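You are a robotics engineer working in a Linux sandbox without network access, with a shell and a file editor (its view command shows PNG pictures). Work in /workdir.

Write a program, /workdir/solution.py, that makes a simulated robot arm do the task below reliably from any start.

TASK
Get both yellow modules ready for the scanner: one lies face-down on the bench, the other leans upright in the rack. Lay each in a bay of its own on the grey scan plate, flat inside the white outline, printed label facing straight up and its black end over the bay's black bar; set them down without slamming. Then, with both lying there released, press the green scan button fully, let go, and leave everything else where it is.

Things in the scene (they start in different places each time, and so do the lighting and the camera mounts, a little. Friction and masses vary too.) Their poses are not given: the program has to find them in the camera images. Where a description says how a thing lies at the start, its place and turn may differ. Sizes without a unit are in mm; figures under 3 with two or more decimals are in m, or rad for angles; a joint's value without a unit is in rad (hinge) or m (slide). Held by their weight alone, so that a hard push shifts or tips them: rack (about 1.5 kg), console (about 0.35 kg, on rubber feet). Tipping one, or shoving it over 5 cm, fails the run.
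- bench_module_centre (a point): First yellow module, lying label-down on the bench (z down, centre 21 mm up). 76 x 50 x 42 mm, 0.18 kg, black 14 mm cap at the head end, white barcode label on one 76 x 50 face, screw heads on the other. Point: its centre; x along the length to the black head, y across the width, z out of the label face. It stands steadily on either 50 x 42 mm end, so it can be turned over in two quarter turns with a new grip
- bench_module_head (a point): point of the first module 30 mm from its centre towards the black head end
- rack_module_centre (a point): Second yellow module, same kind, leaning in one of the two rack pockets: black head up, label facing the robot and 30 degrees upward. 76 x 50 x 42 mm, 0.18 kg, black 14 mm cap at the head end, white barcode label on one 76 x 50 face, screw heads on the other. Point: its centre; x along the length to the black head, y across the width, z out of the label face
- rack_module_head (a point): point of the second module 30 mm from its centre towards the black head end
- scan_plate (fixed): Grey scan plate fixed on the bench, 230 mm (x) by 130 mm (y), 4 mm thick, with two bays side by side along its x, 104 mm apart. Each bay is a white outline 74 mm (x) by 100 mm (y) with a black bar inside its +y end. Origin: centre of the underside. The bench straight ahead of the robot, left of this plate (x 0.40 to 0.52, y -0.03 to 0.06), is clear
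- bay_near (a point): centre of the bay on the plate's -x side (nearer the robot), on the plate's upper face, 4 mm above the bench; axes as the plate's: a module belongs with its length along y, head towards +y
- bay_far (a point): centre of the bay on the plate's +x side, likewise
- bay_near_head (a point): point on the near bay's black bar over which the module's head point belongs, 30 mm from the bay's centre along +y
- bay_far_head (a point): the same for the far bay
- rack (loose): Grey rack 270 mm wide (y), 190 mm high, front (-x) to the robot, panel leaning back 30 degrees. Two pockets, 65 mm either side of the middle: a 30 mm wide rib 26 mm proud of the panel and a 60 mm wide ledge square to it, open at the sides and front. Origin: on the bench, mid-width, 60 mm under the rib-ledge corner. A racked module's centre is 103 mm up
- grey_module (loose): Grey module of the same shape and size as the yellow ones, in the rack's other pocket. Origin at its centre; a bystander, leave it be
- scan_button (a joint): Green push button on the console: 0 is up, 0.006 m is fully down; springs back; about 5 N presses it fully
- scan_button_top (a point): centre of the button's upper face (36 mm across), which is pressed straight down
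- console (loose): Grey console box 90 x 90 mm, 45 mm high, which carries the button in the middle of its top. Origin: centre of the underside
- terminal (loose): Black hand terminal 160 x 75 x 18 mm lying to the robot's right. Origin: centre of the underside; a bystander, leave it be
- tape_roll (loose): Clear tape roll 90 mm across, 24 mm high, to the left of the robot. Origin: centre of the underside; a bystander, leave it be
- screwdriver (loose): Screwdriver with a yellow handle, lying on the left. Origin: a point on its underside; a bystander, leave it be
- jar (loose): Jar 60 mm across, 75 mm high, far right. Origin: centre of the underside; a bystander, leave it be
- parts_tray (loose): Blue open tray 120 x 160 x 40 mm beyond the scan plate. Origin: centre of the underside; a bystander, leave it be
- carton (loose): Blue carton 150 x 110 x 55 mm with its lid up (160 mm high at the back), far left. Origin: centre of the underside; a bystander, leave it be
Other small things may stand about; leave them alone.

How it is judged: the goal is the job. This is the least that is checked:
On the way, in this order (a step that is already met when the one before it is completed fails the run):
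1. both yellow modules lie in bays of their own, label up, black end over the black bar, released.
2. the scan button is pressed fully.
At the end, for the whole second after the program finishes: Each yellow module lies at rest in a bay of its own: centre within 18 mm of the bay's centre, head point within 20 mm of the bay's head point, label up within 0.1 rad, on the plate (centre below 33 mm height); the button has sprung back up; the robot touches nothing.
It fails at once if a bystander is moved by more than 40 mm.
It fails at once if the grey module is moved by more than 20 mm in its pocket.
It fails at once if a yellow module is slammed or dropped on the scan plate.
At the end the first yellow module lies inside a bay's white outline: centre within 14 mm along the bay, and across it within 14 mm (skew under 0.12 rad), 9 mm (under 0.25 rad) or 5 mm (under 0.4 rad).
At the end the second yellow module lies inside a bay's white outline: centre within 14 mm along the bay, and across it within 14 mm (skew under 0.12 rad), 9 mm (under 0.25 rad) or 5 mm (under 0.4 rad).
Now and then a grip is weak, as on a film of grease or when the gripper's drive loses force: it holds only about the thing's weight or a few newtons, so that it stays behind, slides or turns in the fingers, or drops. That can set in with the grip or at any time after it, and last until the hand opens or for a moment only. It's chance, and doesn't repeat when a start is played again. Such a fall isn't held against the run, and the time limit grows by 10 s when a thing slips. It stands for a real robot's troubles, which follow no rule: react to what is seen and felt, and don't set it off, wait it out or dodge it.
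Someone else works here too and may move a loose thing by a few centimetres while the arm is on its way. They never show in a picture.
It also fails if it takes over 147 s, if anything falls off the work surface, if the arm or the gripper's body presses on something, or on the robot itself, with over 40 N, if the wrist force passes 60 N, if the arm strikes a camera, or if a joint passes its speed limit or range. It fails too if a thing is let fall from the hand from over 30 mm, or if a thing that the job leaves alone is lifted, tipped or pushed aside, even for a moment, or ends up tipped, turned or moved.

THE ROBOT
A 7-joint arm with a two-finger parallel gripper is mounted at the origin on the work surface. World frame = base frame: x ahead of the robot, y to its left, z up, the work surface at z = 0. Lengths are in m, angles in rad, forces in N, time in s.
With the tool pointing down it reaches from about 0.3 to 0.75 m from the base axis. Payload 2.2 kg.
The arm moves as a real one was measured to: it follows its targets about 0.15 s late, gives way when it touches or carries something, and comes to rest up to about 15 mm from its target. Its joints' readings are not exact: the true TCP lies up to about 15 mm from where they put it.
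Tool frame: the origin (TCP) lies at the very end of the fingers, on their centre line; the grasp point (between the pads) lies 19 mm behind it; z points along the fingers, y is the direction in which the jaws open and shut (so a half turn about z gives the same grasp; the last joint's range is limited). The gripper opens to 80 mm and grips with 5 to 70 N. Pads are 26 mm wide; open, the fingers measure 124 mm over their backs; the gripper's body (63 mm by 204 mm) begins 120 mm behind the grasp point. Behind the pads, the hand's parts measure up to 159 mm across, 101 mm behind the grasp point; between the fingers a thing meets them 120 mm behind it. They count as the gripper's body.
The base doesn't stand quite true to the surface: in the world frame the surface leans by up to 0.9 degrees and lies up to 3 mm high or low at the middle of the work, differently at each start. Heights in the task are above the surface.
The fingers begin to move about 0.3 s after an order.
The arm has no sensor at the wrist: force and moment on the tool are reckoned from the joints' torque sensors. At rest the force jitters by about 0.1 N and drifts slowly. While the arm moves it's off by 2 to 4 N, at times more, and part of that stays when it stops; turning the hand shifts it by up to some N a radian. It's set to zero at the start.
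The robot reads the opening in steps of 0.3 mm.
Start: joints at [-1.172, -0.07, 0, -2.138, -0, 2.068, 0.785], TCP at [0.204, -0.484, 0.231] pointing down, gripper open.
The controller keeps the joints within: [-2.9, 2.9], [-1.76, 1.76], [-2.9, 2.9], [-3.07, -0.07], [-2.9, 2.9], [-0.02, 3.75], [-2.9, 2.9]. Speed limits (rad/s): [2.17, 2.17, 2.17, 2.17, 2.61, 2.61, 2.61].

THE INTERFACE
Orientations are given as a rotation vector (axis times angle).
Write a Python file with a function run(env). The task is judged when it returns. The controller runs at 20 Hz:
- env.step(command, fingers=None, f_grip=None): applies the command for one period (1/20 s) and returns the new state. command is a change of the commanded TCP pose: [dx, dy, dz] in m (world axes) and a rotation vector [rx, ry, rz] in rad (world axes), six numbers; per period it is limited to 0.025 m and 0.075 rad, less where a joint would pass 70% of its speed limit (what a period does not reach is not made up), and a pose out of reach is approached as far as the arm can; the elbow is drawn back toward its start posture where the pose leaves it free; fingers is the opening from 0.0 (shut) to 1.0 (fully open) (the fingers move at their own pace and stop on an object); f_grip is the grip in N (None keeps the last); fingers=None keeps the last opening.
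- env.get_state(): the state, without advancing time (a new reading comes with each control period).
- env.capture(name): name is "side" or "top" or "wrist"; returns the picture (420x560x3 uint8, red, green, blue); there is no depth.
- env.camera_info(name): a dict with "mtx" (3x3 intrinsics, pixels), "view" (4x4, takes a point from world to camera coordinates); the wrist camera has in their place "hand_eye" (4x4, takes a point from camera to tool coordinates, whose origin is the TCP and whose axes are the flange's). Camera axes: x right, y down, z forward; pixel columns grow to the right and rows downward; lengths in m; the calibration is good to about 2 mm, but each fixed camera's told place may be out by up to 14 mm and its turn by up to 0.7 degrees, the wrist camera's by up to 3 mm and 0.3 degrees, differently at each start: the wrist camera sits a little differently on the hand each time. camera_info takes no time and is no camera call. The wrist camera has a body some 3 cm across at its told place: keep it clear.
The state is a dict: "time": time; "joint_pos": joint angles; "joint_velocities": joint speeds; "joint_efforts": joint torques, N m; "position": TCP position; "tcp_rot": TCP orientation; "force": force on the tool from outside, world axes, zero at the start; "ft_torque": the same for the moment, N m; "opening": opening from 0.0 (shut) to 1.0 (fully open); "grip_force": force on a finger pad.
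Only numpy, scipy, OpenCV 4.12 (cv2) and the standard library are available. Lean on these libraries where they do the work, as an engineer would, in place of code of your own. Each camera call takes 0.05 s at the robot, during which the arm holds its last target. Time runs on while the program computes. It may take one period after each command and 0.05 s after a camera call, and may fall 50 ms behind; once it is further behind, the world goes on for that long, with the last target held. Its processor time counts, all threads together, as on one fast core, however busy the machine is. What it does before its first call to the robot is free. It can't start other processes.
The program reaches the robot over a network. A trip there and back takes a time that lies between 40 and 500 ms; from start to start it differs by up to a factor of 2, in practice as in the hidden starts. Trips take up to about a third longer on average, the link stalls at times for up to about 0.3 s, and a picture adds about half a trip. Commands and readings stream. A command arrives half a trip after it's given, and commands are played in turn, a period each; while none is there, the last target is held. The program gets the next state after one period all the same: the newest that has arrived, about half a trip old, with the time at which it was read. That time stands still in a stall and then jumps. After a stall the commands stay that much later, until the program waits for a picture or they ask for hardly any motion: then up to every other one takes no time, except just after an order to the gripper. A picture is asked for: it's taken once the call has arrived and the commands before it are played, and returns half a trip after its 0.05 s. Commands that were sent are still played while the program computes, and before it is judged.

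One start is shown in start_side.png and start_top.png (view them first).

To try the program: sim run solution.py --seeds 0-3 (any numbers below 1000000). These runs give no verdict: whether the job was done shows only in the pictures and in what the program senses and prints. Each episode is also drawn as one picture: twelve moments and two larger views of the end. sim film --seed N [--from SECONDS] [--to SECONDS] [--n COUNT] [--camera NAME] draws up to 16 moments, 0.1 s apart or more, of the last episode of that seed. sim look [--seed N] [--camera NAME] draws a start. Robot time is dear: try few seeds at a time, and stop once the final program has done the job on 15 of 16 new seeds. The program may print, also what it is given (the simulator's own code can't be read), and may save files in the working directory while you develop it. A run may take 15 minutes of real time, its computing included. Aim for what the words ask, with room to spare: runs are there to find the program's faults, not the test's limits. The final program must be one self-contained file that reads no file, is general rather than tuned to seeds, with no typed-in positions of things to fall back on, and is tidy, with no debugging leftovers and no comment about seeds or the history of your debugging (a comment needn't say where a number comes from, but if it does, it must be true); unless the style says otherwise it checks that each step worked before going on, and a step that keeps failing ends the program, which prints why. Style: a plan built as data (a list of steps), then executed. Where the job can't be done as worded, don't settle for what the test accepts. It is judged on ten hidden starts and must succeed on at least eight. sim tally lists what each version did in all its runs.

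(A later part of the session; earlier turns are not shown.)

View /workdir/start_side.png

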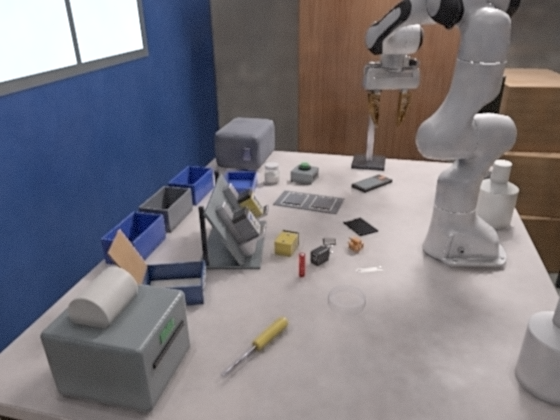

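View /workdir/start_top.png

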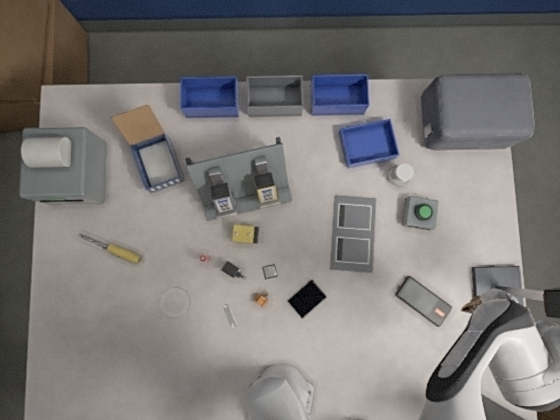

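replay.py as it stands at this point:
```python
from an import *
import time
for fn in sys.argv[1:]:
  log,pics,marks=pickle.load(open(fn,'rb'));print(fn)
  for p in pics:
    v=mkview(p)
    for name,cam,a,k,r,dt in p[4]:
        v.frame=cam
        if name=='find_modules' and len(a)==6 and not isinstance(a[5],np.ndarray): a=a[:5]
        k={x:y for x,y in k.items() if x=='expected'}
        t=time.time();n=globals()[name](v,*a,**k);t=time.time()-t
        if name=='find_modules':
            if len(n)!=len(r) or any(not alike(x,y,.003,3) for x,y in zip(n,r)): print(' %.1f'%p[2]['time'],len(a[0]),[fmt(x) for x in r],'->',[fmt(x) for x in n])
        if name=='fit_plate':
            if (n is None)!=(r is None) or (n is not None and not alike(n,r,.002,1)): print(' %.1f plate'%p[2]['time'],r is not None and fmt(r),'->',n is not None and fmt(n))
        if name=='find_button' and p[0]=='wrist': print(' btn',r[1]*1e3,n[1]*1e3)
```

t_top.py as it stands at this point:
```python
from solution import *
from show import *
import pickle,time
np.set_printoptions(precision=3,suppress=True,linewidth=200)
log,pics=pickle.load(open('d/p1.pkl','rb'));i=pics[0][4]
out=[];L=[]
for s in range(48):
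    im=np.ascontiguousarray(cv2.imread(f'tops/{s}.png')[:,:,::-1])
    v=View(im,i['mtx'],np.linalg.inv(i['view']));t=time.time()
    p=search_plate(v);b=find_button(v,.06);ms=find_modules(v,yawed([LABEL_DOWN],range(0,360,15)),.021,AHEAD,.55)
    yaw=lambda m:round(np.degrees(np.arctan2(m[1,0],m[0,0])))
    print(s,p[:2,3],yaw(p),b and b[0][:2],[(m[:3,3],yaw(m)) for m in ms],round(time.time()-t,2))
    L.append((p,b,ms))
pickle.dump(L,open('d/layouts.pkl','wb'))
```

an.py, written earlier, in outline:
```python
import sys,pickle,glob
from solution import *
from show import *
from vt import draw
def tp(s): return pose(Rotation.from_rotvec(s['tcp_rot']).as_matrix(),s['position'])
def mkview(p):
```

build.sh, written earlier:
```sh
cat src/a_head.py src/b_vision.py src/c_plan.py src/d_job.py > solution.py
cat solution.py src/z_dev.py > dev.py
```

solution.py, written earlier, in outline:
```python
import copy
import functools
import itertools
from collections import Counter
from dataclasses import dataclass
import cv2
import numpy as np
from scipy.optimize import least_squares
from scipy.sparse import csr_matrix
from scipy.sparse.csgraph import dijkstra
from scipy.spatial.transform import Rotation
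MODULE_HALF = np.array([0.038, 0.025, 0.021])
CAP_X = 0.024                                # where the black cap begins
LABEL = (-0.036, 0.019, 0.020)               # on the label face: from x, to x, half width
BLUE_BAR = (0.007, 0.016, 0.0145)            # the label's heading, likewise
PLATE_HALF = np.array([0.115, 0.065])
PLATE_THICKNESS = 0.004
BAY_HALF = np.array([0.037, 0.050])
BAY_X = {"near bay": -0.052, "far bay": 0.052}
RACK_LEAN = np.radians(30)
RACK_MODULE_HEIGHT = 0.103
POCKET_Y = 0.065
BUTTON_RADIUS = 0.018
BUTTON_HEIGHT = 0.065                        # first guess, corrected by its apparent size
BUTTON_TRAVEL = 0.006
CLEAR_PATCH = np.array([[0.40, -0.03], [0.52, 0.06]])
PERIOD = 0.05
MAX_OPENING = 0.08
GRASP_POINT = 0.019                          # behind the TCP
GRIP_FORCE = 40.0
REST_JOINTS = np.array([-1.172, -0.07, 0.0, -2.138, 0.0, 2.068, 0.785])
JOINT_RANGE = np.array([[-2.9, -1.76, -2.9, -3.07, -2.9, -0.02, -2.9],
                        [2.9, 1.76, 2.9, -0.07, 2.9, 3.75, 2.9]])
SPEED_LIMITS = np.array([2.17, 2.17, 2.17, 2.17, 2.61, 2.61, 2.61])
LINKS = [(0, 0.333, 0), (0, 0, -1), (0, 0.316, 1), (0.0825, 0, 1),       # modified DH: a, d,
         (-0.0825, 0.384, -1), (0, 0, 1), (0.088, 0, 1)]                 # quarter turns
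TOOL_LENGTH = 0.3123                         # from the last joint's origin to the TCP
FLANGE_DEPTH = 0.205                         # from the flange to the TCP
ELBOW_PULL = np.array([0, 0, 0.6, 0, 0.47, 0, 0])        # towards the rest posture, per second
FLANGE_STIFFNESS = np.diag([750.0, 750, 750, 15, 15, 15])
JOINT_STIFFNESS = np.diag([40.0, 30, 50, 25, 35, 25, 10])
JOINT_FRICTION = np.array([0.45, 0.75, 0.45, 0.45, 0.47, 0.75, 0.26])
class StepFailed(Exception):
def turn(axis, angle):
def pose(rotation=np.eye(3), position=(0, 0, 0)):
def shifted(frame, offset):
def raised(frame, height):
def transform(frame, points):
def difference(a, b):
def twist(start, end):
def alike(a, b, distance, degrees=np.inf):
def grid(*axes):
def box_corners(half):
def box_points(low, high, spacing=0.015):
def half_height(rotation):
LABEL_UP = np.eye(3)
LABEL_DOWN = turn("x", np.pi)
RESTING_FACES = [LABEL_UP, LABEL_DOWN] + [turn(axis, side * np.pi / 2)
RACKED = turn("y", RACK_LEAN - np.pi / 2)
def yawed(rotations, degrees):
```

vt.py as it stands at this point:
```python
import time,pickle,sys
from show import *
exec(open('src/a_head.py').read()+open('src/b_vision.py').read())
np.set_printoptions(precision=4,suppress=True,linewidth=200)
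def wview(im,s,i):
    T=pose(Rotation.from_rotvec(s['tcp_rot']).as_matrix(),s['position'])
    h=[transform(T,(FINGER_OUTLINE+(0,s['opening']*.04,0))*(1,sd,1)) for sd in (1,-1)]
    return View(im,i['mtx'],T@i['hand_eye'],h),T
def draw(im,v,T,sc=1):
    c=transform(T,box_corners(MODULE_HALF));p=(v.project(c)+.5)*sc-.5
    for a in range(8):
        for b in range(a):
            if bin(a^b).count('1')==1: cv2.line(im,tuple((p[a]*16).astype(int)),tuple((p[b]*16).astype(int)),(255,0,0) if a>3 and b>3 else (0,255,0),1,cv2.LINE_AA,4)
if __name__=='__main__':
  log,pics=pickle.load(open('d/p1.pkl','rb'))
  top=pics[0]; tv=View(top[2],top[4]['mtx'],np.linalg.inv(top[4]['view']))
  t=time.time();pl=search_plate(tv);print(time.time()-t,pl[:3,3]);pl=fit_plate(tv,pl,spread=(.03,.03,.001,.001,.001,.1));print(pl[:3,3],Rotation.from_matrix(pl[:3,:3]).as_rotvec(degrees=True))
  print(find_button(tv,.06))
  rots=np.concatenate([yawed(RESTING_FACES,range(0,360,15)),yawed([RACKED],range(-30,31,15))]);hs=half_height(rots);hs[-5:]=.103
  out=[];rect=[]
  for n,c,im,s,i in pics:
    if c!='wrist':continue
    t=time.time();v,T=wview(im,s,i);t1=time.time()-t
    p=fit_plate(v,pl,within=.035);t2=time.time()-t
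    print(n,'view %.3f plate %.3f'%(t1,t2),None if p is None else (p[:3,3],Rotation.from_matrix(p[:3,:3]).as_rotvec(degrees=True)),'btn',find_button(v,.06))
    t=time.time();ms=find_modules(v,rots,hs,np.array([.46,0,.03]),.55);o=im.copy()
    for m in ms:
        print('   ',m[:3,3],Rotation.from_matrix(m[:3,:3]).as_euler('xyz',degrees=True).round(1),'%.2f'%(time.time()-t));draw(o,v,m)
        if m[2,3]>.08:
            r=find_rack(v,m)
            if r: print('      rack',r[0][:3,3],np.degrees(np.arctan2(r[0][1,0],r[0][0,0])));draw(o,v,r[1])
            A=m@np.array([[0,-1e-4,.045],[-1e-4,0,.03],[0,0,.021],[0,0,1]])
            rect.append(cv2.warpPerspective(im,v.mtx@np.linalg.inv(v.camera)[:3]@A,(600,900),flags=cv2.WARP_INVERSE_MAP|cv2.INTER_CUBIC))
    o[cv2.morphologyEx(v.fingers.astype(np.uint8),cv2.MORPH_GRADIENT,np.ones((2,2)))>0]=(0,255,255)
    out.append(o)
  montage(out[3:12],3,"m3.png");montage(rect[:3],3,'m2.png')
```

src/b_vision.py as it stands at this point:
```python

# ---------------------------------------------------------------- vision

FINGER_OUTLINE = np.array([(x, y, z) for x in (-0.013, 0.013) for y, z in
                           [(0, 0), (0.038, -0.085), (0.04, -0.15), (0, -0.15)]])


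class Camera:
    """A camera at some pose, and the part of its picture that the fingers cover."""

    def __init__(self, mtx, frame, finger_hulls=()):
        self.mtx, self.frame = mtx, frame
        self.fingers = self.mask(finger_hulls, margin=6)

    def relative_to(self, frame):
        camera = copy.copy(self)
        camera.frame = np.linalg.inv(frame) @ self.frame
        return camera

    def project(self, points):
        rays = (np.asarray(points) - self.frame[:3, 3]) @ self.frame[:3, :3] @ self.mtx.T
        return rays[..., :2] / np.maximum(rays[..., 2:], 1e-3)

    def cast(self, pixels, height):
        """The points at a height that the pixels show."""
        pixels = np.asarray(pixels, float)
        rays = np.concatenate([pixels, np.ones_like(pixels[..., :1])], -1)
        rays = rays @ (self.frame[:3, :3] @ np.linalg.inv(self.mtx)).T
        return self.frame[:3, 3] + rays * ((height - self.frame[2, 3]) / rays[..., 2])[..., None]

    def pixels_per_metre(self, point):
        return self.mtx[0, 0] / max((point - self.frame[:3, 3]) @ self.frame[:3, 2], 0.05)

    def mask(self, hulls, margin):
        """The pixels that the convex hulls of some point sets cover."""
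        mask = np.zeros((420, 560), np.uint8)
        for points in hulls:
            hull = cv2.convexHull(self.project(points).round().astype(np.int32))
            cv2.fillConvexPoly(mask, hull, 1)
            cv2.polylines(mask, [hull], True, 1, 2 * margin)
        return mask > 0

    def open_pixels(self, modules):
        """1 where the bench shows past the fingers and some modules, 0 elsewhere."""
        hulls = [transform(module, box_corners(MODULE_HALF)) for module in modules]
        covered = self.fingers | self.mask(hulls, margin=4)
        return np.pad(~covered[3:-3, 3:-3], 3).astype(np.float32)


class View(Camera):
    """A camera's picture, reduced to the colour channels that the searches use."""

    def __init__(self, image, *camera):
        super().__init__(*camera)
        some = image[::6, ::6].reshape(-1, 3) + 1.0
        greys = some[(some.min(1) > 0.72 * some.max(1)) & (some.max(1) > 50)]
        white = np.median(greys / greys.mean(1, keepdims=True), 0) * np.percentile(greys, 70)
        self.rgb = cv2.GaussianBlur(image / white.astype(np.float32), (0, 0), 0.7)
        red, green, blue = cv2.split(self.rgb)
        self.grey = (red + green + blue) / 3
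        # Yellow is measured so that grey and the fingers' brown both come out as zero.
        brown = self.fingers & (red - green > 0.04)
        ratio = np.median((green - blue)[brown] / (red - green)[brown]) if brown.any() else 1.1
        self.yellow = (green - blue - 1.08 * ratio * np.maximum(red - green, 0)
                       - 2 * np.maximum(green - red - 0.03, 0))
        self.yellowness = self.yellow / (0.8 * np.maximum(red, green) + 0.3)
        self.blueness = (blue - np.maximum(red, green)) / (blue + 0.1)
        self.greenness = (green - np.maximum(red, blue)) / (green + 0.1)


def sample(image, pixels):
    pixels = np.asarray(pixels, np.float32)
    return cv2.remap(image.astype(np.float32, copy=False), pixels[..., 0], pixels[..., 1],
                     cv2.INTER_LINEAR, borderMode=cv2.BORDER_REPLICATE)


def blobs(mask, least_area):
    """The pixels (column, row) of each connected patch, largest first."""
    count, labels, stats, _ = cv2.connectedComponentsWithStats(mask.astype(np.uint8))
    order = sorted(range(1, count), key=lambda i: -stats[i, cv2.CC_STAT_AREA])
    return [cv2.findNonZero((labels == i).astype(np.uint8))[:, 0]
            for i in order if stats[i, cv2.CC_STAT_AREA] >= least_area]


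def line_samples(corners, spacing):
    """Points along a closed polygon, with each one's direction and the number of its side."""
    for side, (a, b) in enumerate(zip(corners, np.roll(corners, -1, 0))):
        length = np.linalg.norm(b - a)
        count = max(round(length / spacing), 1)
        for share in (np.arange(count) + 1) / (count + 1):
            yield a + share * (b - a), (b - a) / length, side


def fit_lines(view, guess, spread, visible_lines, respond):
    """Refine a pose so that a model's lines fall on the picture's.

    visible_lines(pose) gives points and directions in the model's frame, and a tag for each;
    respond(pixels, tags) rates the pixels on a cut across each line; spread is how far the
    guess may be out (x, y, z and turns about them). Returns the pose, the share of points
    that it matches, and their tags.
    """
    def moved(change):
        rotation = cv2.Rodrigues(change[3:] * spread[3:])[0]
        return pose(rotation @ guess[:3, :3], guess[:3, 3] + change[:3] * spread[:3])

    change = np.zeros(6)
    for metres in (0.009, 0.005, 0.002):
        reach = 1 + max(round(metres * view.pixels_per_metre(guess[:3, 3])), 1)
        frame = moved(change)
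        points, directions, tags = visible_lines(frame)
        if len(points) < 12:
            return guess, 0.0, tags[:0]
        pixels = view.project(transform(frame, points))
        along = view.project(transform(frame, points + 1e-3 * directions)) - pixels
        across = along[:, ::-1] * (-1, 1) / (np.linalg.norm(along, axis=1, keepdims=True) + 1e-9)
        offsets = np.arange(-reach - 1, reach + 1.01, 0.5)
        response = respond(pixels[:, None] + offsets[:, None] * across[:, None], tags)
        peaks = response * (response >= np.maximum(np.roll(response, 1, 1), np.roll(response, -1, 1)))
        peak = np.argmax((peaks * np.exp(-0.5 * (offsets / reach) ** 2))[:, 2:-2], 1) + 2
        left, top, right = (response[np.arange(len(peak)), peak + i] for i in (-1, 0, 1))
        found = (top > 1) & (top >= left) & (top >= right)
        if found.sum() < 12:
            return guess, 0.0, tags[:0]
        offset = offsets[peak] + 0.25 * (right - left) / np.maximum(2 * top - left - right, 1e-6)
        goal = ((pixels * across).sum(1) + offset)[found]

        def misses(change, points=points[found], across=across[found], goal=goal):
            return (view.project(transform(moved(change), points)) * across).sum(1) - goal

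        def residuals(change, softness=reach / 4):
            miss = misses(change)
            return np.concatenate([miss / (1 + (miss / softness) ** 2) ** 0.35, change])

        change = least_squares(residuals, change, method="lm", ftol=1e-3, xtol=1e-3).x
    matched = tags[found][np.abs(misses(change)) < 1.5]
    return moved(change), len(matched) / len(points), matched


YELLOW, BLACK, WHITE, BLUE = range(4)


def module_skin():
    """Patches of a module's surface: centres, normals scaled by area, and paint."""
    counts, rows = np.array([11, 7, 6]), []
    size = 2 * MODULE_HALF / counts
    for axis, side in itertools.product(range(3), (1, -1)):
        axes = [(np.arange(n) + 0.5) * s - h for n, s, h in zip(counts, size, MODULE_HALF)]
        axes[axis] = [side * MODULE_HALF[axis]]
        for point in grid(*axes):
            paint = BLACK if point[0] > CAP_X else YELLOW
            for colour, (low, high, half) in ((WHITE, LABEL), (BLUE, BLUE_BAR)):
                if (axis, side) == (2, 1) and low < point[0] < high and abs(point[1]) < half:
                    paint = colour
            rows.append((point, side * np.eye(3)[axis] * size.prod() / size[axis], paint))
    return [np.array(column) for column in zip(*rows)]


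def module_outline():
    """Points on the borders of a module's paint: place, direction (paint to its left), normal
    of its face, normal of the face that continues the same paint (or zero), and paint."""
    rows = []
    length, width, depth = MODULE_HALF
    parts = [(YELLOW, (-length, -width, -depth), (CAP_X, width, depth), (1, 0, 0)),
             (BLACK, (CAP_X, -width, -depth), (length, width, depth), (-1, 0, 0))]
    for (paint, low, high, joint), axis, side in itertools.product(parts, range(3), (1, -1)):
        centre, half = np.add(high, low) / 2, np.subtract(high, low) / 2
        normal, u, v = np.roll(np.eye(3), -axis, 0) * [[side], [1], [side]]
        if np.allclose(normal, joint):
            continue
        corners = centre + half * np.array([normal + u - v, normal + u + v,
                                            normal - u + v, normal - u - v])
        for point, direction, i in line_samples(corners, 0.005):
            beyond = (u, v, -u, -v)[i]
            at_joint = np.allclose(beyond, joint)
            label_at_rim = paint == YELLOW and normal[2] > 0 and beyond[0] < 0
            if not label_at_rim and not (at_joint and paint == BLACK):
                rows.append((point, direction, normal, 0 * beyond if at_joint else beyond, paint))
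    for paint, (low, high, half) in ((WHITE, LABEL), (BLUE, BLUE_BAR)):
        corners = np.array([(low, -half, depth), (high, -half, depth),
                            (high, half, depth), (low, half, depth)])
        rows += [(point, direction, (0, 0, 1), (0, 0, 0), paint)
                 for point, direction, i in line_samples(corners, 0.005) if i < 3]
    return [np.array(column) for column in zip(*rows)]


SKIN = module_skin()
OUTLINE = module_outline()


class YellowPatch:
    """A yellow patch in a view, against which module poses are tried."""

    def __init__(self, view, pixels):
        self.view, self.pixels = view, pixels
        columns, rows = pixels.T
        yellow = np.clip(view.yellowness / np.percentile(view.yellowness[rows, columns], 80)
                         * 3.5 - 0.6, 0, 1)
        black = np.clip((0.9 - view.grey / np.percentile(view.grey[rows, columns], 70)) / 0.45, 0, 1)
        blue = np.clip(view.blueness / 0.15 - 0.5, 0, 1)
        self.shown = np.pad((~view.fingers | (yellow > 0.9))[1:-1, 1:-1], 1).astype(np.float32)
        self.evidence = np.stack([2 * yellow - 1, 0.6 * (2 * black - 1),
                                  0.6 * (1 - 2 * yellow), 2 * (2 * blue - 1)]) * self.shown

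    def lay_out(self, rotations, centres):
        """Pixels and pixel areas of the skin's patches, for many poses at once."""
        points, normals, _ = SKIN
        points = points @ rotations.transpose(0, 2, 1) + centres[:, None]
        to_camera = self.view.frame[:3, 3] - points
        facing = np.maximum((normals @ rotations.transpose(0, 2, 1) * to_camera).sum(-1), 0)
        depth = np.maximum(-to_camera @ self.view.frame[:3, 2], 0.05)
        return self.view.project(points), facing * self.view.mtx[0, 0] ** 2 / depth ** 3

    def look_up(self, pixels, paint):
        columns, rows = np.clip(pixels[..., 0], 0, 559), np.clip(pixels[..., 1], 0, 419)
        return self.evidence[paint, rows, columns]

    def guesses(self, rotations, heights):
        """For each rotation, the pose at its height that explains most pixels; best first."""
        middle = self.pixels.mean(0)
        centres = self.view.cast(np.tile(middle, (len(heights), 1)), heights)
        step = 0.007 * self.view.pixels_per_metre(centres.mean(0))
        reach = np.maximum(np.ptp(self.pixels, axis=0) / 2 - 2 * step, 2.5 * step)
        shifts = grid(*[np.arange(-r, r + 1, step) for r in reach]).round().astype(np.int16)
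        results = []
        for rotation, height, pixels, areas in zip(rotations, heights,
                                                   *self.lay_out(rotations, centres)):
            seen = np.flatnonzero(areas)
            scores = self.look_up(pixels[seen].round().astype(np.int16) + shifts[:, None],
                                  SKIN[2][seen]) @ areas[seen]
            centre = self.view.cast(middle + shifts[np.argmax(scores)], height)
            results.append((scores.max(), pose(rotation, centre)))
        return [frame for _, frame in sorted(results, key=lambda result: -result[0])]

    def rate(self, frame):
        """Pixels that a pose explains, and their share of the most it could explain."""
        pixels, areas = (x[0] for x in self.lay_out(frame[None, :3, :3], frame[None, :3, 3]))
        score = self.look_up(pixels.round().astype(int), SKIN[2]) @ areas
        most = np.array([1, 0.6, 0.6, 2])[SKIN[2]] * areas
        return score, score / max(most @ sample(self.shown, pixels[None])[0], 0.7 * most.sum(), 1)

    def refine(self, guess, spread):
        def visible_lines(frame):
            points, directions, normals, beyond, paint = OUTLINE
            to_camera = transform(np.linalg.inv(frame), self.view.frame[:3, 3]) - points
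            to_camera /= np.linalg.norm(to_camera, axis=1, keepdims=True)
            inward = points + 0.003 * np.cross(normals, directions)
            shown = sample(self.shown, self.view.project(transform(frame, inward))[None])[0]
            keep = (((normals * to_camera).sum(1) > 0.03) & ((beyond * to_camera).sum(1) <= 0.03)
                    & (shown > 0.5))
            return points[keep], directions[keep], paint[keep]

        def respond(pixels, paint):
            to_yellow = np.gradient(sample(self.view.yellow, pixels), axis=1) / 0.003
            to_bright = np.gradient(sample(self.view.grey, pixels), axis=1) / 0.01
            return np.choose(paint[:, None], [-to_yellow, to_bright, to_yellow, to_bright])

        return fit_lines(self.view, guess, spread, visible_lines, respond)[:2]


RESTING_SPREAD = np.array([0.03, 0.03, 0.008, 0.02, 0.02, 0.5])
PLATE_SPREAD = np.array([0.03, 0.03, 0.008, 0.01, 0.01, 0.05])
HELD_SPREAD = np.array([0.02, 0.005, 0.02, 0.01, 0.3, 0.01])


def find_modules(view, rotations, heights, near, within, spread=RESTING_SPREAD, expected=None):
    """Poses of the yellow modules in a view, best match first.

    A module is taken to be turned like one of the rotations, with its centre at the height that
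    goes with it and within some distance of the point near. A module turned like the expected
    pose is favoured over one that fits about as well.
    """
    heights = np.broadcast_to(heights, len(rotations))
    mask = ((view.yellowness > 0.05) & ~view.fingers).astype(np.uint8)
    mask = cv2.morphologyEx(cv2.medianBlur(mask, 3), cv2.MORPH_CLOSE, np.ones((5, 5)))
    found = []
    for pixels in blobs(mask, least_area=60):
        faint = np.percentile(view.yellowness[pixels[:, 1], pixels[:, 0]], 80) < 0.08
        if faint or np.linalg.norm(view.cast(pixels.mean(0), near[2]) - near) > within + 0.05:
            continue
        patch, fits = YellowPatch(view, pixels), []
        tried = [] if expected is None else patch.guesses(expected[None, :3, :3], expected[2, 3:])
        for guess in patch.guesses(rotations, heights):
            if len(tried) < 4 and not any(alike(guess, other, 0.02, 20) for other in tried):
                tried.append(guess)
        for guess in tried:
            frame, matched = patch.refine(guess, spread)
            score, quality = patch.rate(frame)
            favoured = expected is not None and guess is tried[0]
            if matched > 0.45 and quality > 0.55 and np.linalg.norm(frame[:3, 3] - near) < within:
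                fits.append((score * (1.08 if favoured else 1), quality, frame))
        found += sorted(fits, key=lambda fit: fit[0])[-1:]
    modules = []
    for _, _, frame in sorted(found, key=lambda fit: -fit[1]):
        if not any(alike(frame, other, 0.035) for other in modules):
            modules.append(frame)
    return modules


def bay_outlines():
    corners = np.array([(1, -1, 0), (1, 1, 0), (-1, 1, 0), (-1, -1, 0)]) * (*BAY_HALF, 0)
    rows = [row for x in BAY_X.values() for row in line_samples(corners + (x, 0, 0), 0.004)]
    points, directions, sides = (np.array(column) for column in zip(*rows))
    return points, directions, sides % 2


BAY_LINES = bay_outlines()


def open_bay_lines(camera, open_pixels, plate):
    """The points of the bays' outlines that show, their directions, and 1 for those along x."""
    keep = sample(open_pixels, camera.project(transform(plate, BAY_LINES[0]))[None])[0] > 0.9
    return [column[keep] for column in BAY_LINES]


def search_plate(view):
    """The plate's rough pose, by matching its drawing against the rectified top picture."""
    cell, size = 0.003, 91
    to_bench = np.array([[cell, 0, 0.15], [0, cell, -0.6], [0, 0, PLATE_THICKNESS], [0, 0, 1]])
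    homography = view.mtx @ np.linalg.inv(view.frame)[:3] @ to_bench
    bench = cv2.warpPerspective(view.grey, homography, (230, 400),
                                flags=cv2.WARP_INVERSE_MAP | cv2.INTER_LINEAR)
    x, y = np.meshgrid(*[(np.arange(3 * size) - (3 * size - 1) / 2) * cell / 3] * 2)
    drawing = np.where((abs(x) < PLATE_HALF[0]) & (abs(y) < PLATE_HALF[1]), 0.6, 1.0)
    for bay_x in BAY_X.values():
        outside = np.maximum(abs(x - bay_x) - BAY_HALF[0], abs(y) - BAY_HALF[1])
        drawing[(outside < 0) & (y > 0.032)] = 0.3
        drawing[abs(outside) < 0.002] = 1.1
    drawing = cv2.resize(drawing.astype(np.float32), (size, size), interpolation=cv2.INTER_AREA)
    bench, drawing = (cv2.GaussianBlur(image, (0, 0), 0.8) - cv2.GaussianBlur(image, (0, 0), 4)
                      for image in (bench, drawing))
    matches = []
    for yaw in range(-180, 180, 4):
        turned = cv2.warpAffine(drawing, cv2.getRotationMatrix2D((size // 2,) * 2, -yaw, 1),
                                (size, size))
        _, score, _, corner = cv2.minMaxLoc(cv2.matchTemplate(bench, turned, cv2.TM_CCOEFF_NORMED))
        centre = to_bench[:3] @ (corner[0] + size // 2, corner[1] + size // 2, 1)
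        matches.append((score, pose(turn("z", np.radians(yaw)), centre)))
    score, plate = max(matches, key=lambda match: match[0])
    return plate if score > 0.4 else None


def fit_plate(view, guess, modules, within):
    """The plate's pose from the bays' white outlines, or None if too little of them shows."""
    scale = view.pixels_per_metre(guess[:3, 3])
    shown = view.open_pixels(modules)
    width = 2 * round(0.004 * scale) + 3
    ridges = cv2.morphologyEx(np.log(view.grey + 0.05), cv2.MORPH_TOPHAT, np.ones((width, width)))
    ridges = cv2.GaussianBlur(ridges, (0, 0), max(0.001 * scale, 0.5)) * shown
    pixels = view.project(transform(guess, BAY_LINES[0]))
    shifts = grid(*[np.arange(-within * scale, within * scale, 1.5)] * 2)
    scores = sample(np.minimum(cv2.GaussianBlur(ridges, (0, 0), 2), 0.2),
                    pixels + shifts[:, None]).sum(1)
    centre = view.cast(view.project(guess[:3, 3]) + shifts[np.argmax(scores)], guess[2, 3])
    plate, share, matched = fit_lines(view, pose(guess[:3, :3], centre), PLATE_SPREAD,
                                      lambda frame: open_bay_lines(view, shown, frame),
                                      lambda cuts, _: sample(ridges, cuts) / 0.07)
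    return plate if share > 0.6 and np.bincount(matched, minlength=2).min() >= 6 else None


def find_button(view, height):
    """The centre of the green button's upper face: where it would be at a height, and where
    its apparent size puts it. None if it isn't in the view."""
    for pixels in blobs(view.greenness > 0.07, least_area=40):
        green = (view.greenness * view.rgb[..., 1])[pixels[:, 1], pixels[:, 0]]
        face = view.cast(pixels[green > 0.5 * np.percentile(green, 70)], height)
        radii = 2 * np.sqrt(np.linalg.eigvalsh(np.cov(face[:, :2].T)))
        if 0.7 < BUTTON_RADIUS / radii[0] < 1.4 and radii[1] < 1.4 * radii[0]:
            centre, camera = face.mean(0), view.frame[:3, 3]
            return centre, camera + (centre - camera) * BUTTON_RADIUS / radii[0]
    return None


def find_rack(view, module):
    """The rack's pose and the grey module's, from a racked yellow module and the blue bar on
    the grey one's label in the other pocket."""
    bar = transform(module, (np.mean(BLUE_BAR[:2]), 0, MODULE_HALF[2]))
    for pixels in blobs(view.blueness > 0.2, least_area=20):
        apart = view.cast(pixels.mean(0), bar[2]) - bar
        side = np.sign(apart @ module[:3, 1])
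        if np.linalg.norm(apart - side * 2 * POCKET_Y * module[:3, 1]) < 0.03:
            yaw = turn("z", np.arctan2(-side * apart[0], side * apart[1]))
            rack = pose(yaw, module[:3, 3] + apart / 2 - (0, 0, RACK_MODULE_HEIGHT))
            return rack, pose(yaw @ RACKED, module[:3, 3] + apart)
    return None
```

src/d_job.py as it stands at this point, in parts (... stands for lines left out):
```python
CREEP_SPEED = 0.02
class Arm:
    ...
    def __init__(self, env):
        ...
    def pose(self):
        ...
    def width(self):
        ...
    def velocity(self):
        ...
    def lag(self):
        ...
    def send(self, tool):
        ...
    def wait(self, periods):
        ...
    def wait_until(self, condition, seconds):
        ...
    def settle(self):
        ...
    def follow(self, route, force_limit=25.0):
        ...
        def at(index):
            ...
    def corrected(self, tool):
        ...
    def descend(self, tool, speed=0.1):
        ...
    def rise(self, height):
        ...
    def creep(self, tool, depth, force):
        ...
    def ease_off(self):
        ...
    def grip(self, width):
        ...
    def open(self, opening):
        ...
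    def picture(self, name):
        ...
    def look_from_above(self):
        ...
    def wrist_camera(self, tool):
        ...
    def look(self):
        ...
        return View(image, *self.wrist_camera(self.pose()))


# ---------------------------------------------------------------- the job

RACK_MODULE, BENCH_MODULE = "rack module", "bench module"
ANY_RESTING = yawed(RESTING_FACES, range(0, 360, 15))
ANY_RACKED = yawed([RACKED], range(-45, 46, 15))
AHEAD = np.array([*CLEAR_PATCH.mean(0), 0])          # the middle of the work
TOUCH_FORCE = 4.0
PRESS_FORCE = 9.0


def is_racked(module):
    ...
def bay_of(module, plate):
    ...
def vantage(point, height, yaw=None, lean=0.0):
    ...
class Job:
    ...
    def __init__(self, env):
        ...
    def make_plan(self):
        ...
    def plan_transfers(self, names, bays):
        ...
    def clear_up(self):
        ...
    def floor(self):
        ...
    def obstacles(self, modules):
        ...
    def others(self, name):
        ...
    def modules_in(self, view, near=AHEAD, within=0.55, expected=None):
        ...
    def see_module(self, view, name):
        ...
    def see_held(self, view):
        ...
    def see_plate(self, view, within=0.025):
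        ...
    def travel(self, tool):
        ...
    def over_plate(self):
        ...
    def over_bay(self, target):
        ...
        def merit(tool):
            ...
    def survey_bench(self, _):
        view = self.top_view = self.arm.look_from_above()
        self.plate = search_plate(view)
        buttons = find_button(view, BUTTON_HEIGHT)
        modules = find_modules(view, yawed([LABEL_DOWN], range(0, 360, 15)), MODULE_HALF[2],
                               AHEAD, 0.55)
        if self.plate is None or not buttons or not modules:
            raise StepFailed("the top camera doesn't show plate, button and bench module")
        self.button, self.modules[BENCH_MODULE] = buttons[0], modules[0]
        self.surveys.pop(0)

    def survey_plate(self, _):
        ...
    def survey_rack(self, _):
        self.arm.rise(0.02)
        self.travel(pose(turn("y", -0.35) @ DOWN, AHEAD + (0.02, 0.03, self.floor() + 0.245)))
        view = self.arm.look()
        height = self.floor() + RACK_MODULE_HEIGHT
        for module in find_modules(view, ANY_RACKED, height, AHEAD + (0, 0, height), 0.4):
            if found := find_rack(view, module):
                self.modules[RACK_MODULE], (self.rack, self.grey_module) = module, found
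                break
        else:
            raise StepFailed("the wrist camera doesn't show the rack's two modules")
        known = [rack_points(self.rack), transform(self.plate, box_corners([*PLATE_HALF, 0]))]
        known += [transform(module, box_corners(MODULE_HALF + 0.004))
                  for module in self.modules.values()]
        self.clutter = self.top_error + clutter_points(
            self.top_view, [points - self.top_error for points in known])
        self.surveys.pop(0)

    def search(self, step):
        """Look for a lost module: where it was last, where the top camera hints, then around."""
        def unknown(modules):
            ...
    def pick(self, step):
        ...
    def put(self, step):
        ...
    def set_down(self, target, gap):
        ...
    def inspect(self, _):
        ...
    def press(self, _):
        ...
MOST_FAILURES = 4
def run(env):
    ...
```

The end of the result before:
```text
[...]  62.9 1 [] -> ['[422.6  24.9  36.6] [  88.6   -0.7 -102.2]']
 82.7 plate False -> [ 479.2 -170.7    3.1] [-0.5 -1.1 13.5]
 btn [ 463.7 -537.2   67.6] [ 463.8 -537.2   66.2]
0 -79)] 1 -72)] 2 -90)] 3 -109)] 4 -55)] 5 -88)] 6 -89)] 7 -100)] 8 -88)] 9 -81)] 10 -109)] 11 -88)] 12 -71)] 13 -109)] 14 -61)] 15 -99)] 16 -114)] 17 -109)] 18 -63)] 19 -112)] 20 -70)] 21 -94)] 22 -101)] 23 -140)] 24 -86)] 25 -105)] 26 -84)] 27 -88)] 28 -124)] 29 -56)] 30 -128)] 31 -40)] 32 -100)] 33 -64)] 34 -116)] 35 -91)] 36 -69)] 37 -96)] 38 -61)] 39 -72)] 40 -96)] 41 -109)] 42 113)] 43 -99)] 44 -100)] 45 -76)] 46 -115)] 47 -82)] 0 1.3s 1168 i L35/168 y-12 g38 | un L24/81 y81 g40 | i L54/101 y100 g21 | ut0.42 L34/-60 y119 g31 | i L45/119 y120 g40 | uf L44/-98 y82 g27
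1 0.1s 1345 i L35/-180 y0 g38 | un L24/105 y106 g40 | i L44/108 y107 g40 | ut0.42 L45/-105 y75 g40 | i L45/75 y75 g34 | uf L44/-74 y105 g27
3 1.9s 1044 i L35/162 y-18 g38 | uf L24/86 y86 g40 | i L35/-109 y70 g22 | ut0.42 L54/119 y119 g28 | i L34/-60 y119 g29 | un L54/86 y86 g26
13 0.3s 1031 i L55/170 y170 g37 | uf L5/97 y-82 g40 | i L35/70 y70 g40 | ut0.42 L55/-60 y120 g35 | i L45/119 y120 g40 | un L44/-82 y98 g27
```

```bash
cd /workdir; cat > ed.py <<'E'
def sub(fn,pairs):
    s=open(fn).read()
    for a,b in pairs:
        assert s.count(a)==1,(fn,a,s.count(a))
        s=s.replace(a,b)
    open(fn,'w').write(s)
def between(fn,a,b,new):
    s=open(fn).read();i=s.index(a);j=s.index(b,i) if b else len(s)
    open(fn,'w').write(s[:i]+new+s[j:])
E
python3 - <<'E'
from ed import *
between('src/b_vision.py',"        yellow = np.clip(view.yellowness /","        black =","""        strength = view.yellowness / np.percentile(view.yellowness[rows, columns], 80)
        of_nearby = view.yellow / np.maximum(cv2.dilate(view.yellow, np.ones((7, 7))), 0.01)
        yellow = np.clip(np.minimum(3.5 * strength - 0.6, 3 * of_nearby - 1), 0, 1)
""")
sub('src/b_vision.py',[("""            favoured = expected is not None and guess is tried[0]
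            if matched > 0.45 and quality > 0.55 and np.linalg.norm(frame[:3, 3] - near) < within:
                fits.append((score * (1.08 if favoured else 1), quality, frame))
""","""            score *= 1.08 if expected is not None and guess is tried[0] else 1
            score *= 1 - 0.02 * ((frame[2, 3] - guess[2, 3]) / spread[2]) ** 2
            if matched > 0.45 and quality > 0.55 and np.linalg.norm(frame[:3, 3] - near) < within:
                fits.append((score, quality, frame))
""")])
E
sh build.sh; python3 replay.py d/r_222949816.pkl;  python3 t_top.py | awk '{print $1,$(NF-1)}' | tr '\n' ' '
```

```text
d/r_222949816.pkl
 16.4 1 [] -> ['[-0.8 -1.4 -3.8] [154.3  -0.1 179.9]']
 48.5 1 [] -> ['[ 1.3 -1.4 -5.9] [-45.    0.2 179.8]']
 56.8 1 [] -> ['[421.8  24.9  35.9] [91.9  1.  77.8]']
 56.8 151 [] -> ['[421.7  24.7  36.2] [92.  1. 78.]']
 60.1 151 ['[430.4  21.8  42.6] [  90.     0.  -103.6]', '[ 540.5 -158.4   37.4] [  0.2  -0.9 103.5]'] -> ['[430.3  21.8  42.2] [  90.     0.  -103.5]', '[ 539.7 -158.1   40.2] [  1.2  -0.6 103.4]']
 62.9 1 [] -> ['[422.6  24.9  36.6] [  88.6   -0.7 -102.2]']
 82.7 plate False -> [ 479.2 -170.7    3.1] [-0.5 -1.1 13.5]
 btn [ 463.7 -537.2   67.6] [ 463.8 -537.2   66.2]
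0 -79)] 1 -72)] 2 -90)] 3 -108)] 4 -60)] 5 -89)] 6 -69)] 7 -100)] 8 -88)] 9 -81)] 10 -109)] 11 -88)] 12 -71)] 13 -106)] 14 -61)] 15 -99)] 16 -114)] 17 -109)] 18 -53)] 19 -112)] 20 -70)] 21 -94)] 22 -101)] 23 -140)] 24 -86)] 25 -105)] 26 -84)] 27 -88)] 28 -124)] 29 -56)] 30 -128)] 31 -40)] 32 -98)] 33 -75)] 34 -116)] 35 -91)] 36 -69)] 37 -96)] 38 -61)] 39 -72)] 40 -95)] 41 -109)] 42 -64)] 43 -99)] 44 -100)] 45 -96)] 46 -115)] 47 -82)]
```

```bash
cd /workdir; cat > dbg.py <<'E'
from an import *
import solution
log,pics=pickle.load(open('d/p1.pkl','rb'));i=pics[0][4]
R=yawed([LABEL_DOWN],range(0,360,15))
yaw=lambda m:round(np.degrees(np.arctan2(m[1,0],m[0,0])))
ls=solution.least_squares
def spy(f,x,**k):
    r=ls(f,x,**k);r2=ls(f,x,method='lm');print('      ',r.nfev,r.status,round(r.cost,1),r.x.round(2),'| full',r2.nfev,round(r2.cost,1),r2.x.round(2));return r
solution.least_squares=spy
np.set_printoptions(precision=2)
for s in (18,33):
    im=np.ascontiguousarray(cv2.imread(f'tops/{s}.png')[:,:,::-1]);v=View(im,i['mtx'],np.linalg.inv(i['view']))
    px=blobs(cv2.morphologyEx(np.uint8(v.yellowness>.05),cv2.MORPH_CLOSE,np.ones((5,5))),60)[0]
    P=YellowPatch(v,px)
    for g in P.guesses(R,np.full(24,.021))[:3]:
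        f,m=P.refine(g,RESTING_SPREAD);print(s,yaw(g),np.round(P.rate(g),2),yaw(f),np.round(P.rate(f),2),m)
E
python3 dbg.py
```

```text
       7 2 23.5 [ 0.09 -0.02 -0.88  0.45 -0.72 -0.01] | full 38 23.5 [ 0.11 -0.02 -0.85  0.4  -0.74 -0.04]
       9 2 17.6 [ 0.12 -0.04 -0.46  0.12 -0.63 -0.09] | full 23 17.6 [ 0.12 -0.04 -0.44  0.1  -0.6  -0.1 ]
       5 2 9.9 [ 0.14 -0.05 -0.15 -0.17 -0.35 -0.11] | full 16 9.9 [ 0.14 -0.05 -0.14 -0.18 -0.34 -0.11]
18 -60 [361.04   0.76] -63 [351.91   0.75] 0.6904761904761905
       5 2 19.3 [ 0.07 -0.09 -0.56 -0.27 -0.86  0.18] | full 15 19.3 [ 0.07 -0.09 -0.56 -0.27 -0.87  0.19]
       5 2 13.9 [ 0.09 -0.07 -0.6   0.06 -0.91  0.24] | full 14 13.9 [ 0.09 -0.07 -0.59  0.05 -0.9   0.24]
       4 2 7.4 [ 0.09 -0.07 -0.37  0.07 -0.49  0.23] | full 13 7.4 [ 0.09 -0.07 -0.36  0.07 -0.49  0.23]
18 -75 [315.29   0.68] -68 [357.69   0.77] 0.8214285714285714
       7 2 27.0 [ 0.07  0.04 -0.53  0.69  0.43 -0.27] | full 24 27.0 [ 0.07  0.04 -0.55  0.72  0.43 -0.3 ]
       8 2 19.9 [ 0.1  -0.   -0.55  0.58 -0.15 -0.48] | full 22 19.9 [ 0.11 -0.01 -0.53  0.55 -0.16 -0.5 ]
       9 2 9.5 [ 0.15 -0.04 -0.2  -0.03 -0.16 -0.61] | full 19 9.4 [ 0.15 -0.04 -0.2  -0.04 -0.16 -0.62]
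18 -45 [304.95   0.64] -63 [347.57   0.74] 0.6666666666666666
       9 2 20.8 [ 0.04 -0.11  0.22 -0.28 -0.09  0.13] | full 26 20.7 [ 0.04 -0.11  0.22 -0.3  -0.06  0.14]
       6 2 15.3 [ 0.01 -0.11  0.1  -0.07 -0.07  0.08] | full 30 15.3 [ 0.   -0.11  0.12 -0.03 -0.1   0.05]
       6 2 7.2 [-0.03 -0.11  0.03  0.11 -0.07 -0.05] | full 20 7.2 [-0.03 -0.11  0.04  0.11 -0.07 -0.06]
33 -75 [410.54   0.89] -77 [403.91   0.88] 0.8571428571428571
       8 2 21.3 [ 0.07 -0.08  0.2  -0.46 -0.44 -0.27] | full 24 21.3 [ 0.07 -0.09  0.21 -0.47 -0.45 -0.29]
       6 2 14.8 [ 0.06 -0.1   0.12 -0.16 -0.14 -0.36] | full 28 14.8 [ 0.05 -0.11  0.1  -0.14 -0.16 -0.38]
       11 2 7.5 [-0.01 -0.12  0.03  0.03 -0.03 -0.51] | full 18 7.5 [-0.01 -0.12  0.04  0.04 -0.03 -0.51]
33 -60 [360.9    0.76] -75 [401.89   0.87] 0.7738095238095238
       6 2 14.2 [-0.11 -0.14  0.76 -0.07  0.14  0.33] | full 18 14.2 [-0.11 -0.14  0.74 -0.04  0.13  0.33]
       5 2 6.9 [-0.07 -0.1   0.18  0.08 -0.17  0.39] | full 13 6.8 [-0.07 -0.1   0.17  0.09 -0.17  0.39]
       4 2 4.1 [-0.06 -0.1   0.03  0.07 -0.24  0.4 ] | full 17 4.1 [-0.06 -0.1   0.03  0.08 -0.24  0.4 ]
33 -90 [333.9    0.75] -79 [410.62   0.9 ] 0.9047619047619048
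```

```bash
cd /workdir; python3 - <<'E'
from ed import *
sub('src/b_vision.py',[("""        response = respond(pixels[:, None] + offsets[:, None] * across[:, None], tags)
        peaks = response * (response >= np.maximum(np.roll(response, 1, 1), np.roll(response, -1, 1)))
""","""        cuts = pixels[:, None] + offsets[:, None] * across[:, None]
        response = np.mean([respond(cuts + step * along[:, None], tags) for step in (-1.5, 0, 1.5)], 0)
        peaks = response * (response >= cv2.dilate(response, np.ones((1, 5))))
"""),
("""        across = along[:, ::-1] * (-1, 1) / (np.linalg.norm(along, axis=1, keepdims=True) + 1e-9)
""","""        along /= np.linalg.norm(along, axis=1, keepdims=True) + 1e-9
        across = along[:, ::-1] * (-1, 1)
"""),
("            score *= 1 - 0.02 *","            score *= 1 + 0.3 * matched - 0.02 *")])
sub('src/d_job.py',[("""            self.top_view, [points - self.top_error for points in known])
""","""            self.top_view, [points - self.top_error for points in known])
        rough = self.modules[BENCH_MODULE]
        closer = find_modules(view, FACE_DOWN, rough[2, 3], rough[:3, 3], 0.06, expected=rough)
        self.modules[BENCH_MODULE] = closer[0] if closer else rough
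"""),
("""find_modules(view, yawed([LABEL_DOWN], range(0, 360, 15)), MODULE_HALF[2],
                               AHEAD, 0.55)""","find_modules(view, FACE_DOWN, MODULE_HALF[2], AHEAD, 0.55)"),
("ANY_RACKED =","FACE_DOWN = yawed([LABEL_DOWN], range(0, 360, 15))\nANY_RACKED =")])
E
sh build.sh; python3 replay.py d/r_222949816.pkl;  python3 t_top.py | awk '{print $1,$(NF-1)}' | tr '\n' ' '; sim run dev.py --seeds 2-3
```

```text
d/r_222949816.pkl
 16.4 1 [] -> ['[-0.9 -1.4 -3.7] [154.3  -0.1 180. ]']
 48.5 1 [] -> ['[ 1.1 -1.4 -5.5] [-44.8   0.1 179.8]']
 56.8 1 [] -> ['[421.8  24.8  36.1] [91.8  1.  77.8]']
 56.8 151 [] -> ['[421.8  24.8  36.1] [91.8  1.  77.7]']
 62.9 1 [] -> ['[422.6  24.9  36.8] [  88.7   -0.7 -102. ]']
 82.7 plate False -> [ 479.  -170.9    4.3] [-0.5 -1.1 13.5]
 btn [ 463.7 -537.2   67.6] [ 463.8 -537.2   66.2]
0 -80)] 1 -76)] 2 -90)] 3 -107)] 4 -60)] 5 -89)] 6 -69)] 7 -101)] 8 -88)] 9 -82)] 10 -109)] 11 -88)] 12 -70)] 13 -107)] 14 -63)] 15 -100)] 16 -114)] 17 -109)] 18 -66)] 19 -112)] 20 -69)] 21 -94)] 22 -101)] 23 -140)] 24 -85)] 25 -106)] 26 -84)] 27 -88)] 28 -124)] 29 -56)] 30 -128)] 31 -39)] 32 -98)] 33 -77)] 34 -116)] 35 -91)] 36 -71)] 37 -96)] 38 -62)] 39 -72)] 40 -95)] 41 -109)] 42 -64)] 43 -99)] 44 -99)] 45 -96)] 46 -115)] 47 -82)] seed 2: ran (93.27 s, 2.5 s of it while the program computed)
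  peaks (forces smoothed over 0.04 s; joint_speed as a share of its limit): {'wrist_N': 18.12, 'joint_speed': 0.54}; upsets: ['bench_module was moved 19 mm at 9.0 s']
  printed:
      0.0 s  survey_bench
      0.3 s  survey_plate
      3.2 s  survey_rack
      6.1 s  pick rack module
     13.9 s  put rack module -> near bay
     23.6 s  pick bench module
     26.3 s  pick bench module failed: the module lies otherwise than planned
     27.0 s  pick bench module
     34.7 s  put bench module -> turning spot
     43.2 s  pick bench module
     51.0 s  put bench module -> turning spot
     61.3 s  pick bench module
     70.2 s  put bench module -> far bay
     80.2 s  inspect
    rack module: in the near bay, -2.1 mm along, -2.6 mm across, -0.001 rad skew
    bench module: in the far bay, +0.1 mm along, +4.2 mm across, +0.003 rad skew
     83.4 s  press
    button: pressed with 18 N, -2 mm down, and let go
     91.3 s  done
    /workdir/d/r_223423762.pkl lag 11
seed 3: ran (44.63 s, 9.38 s of it while the program computed)
  peaks (forces smoothed over 0.04 s; joint_speed as a share of its limit): {'wrist_N': 2.73, 'joint_speed': 0.49}
  printed:
      0.0 s  survey_bench
      0.3 s  survey_plate
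      2.9 s  survey_rack
      5.8 s  pick rack module
      9.4 s  pick rack module failed: the module isn't where it was
      9.9 s  search rack module
     16.7 s  pick rack module
     20.5 s  pick rack module failed: the module isn't where it was
     21.0 s  search rack module
     27.8 s  pick rack module
     31.7 s  pick rack module failed: the module isn't where it was
     32.2 s  search rack module
     39.0 s  pick rack module
     42.7 s  pick rack module failed: the module isn't where it was
    Giving up: 'pick rack module' keeps failing: the module isn't where it was
    /workdir/d/r_223384687.pkl lag 10
seed 2 drawn, picture: /workdir/pics/film_5_2.png
seed 3 drawn, picture: /workdir/pics/film_5_3.png
2 run
```

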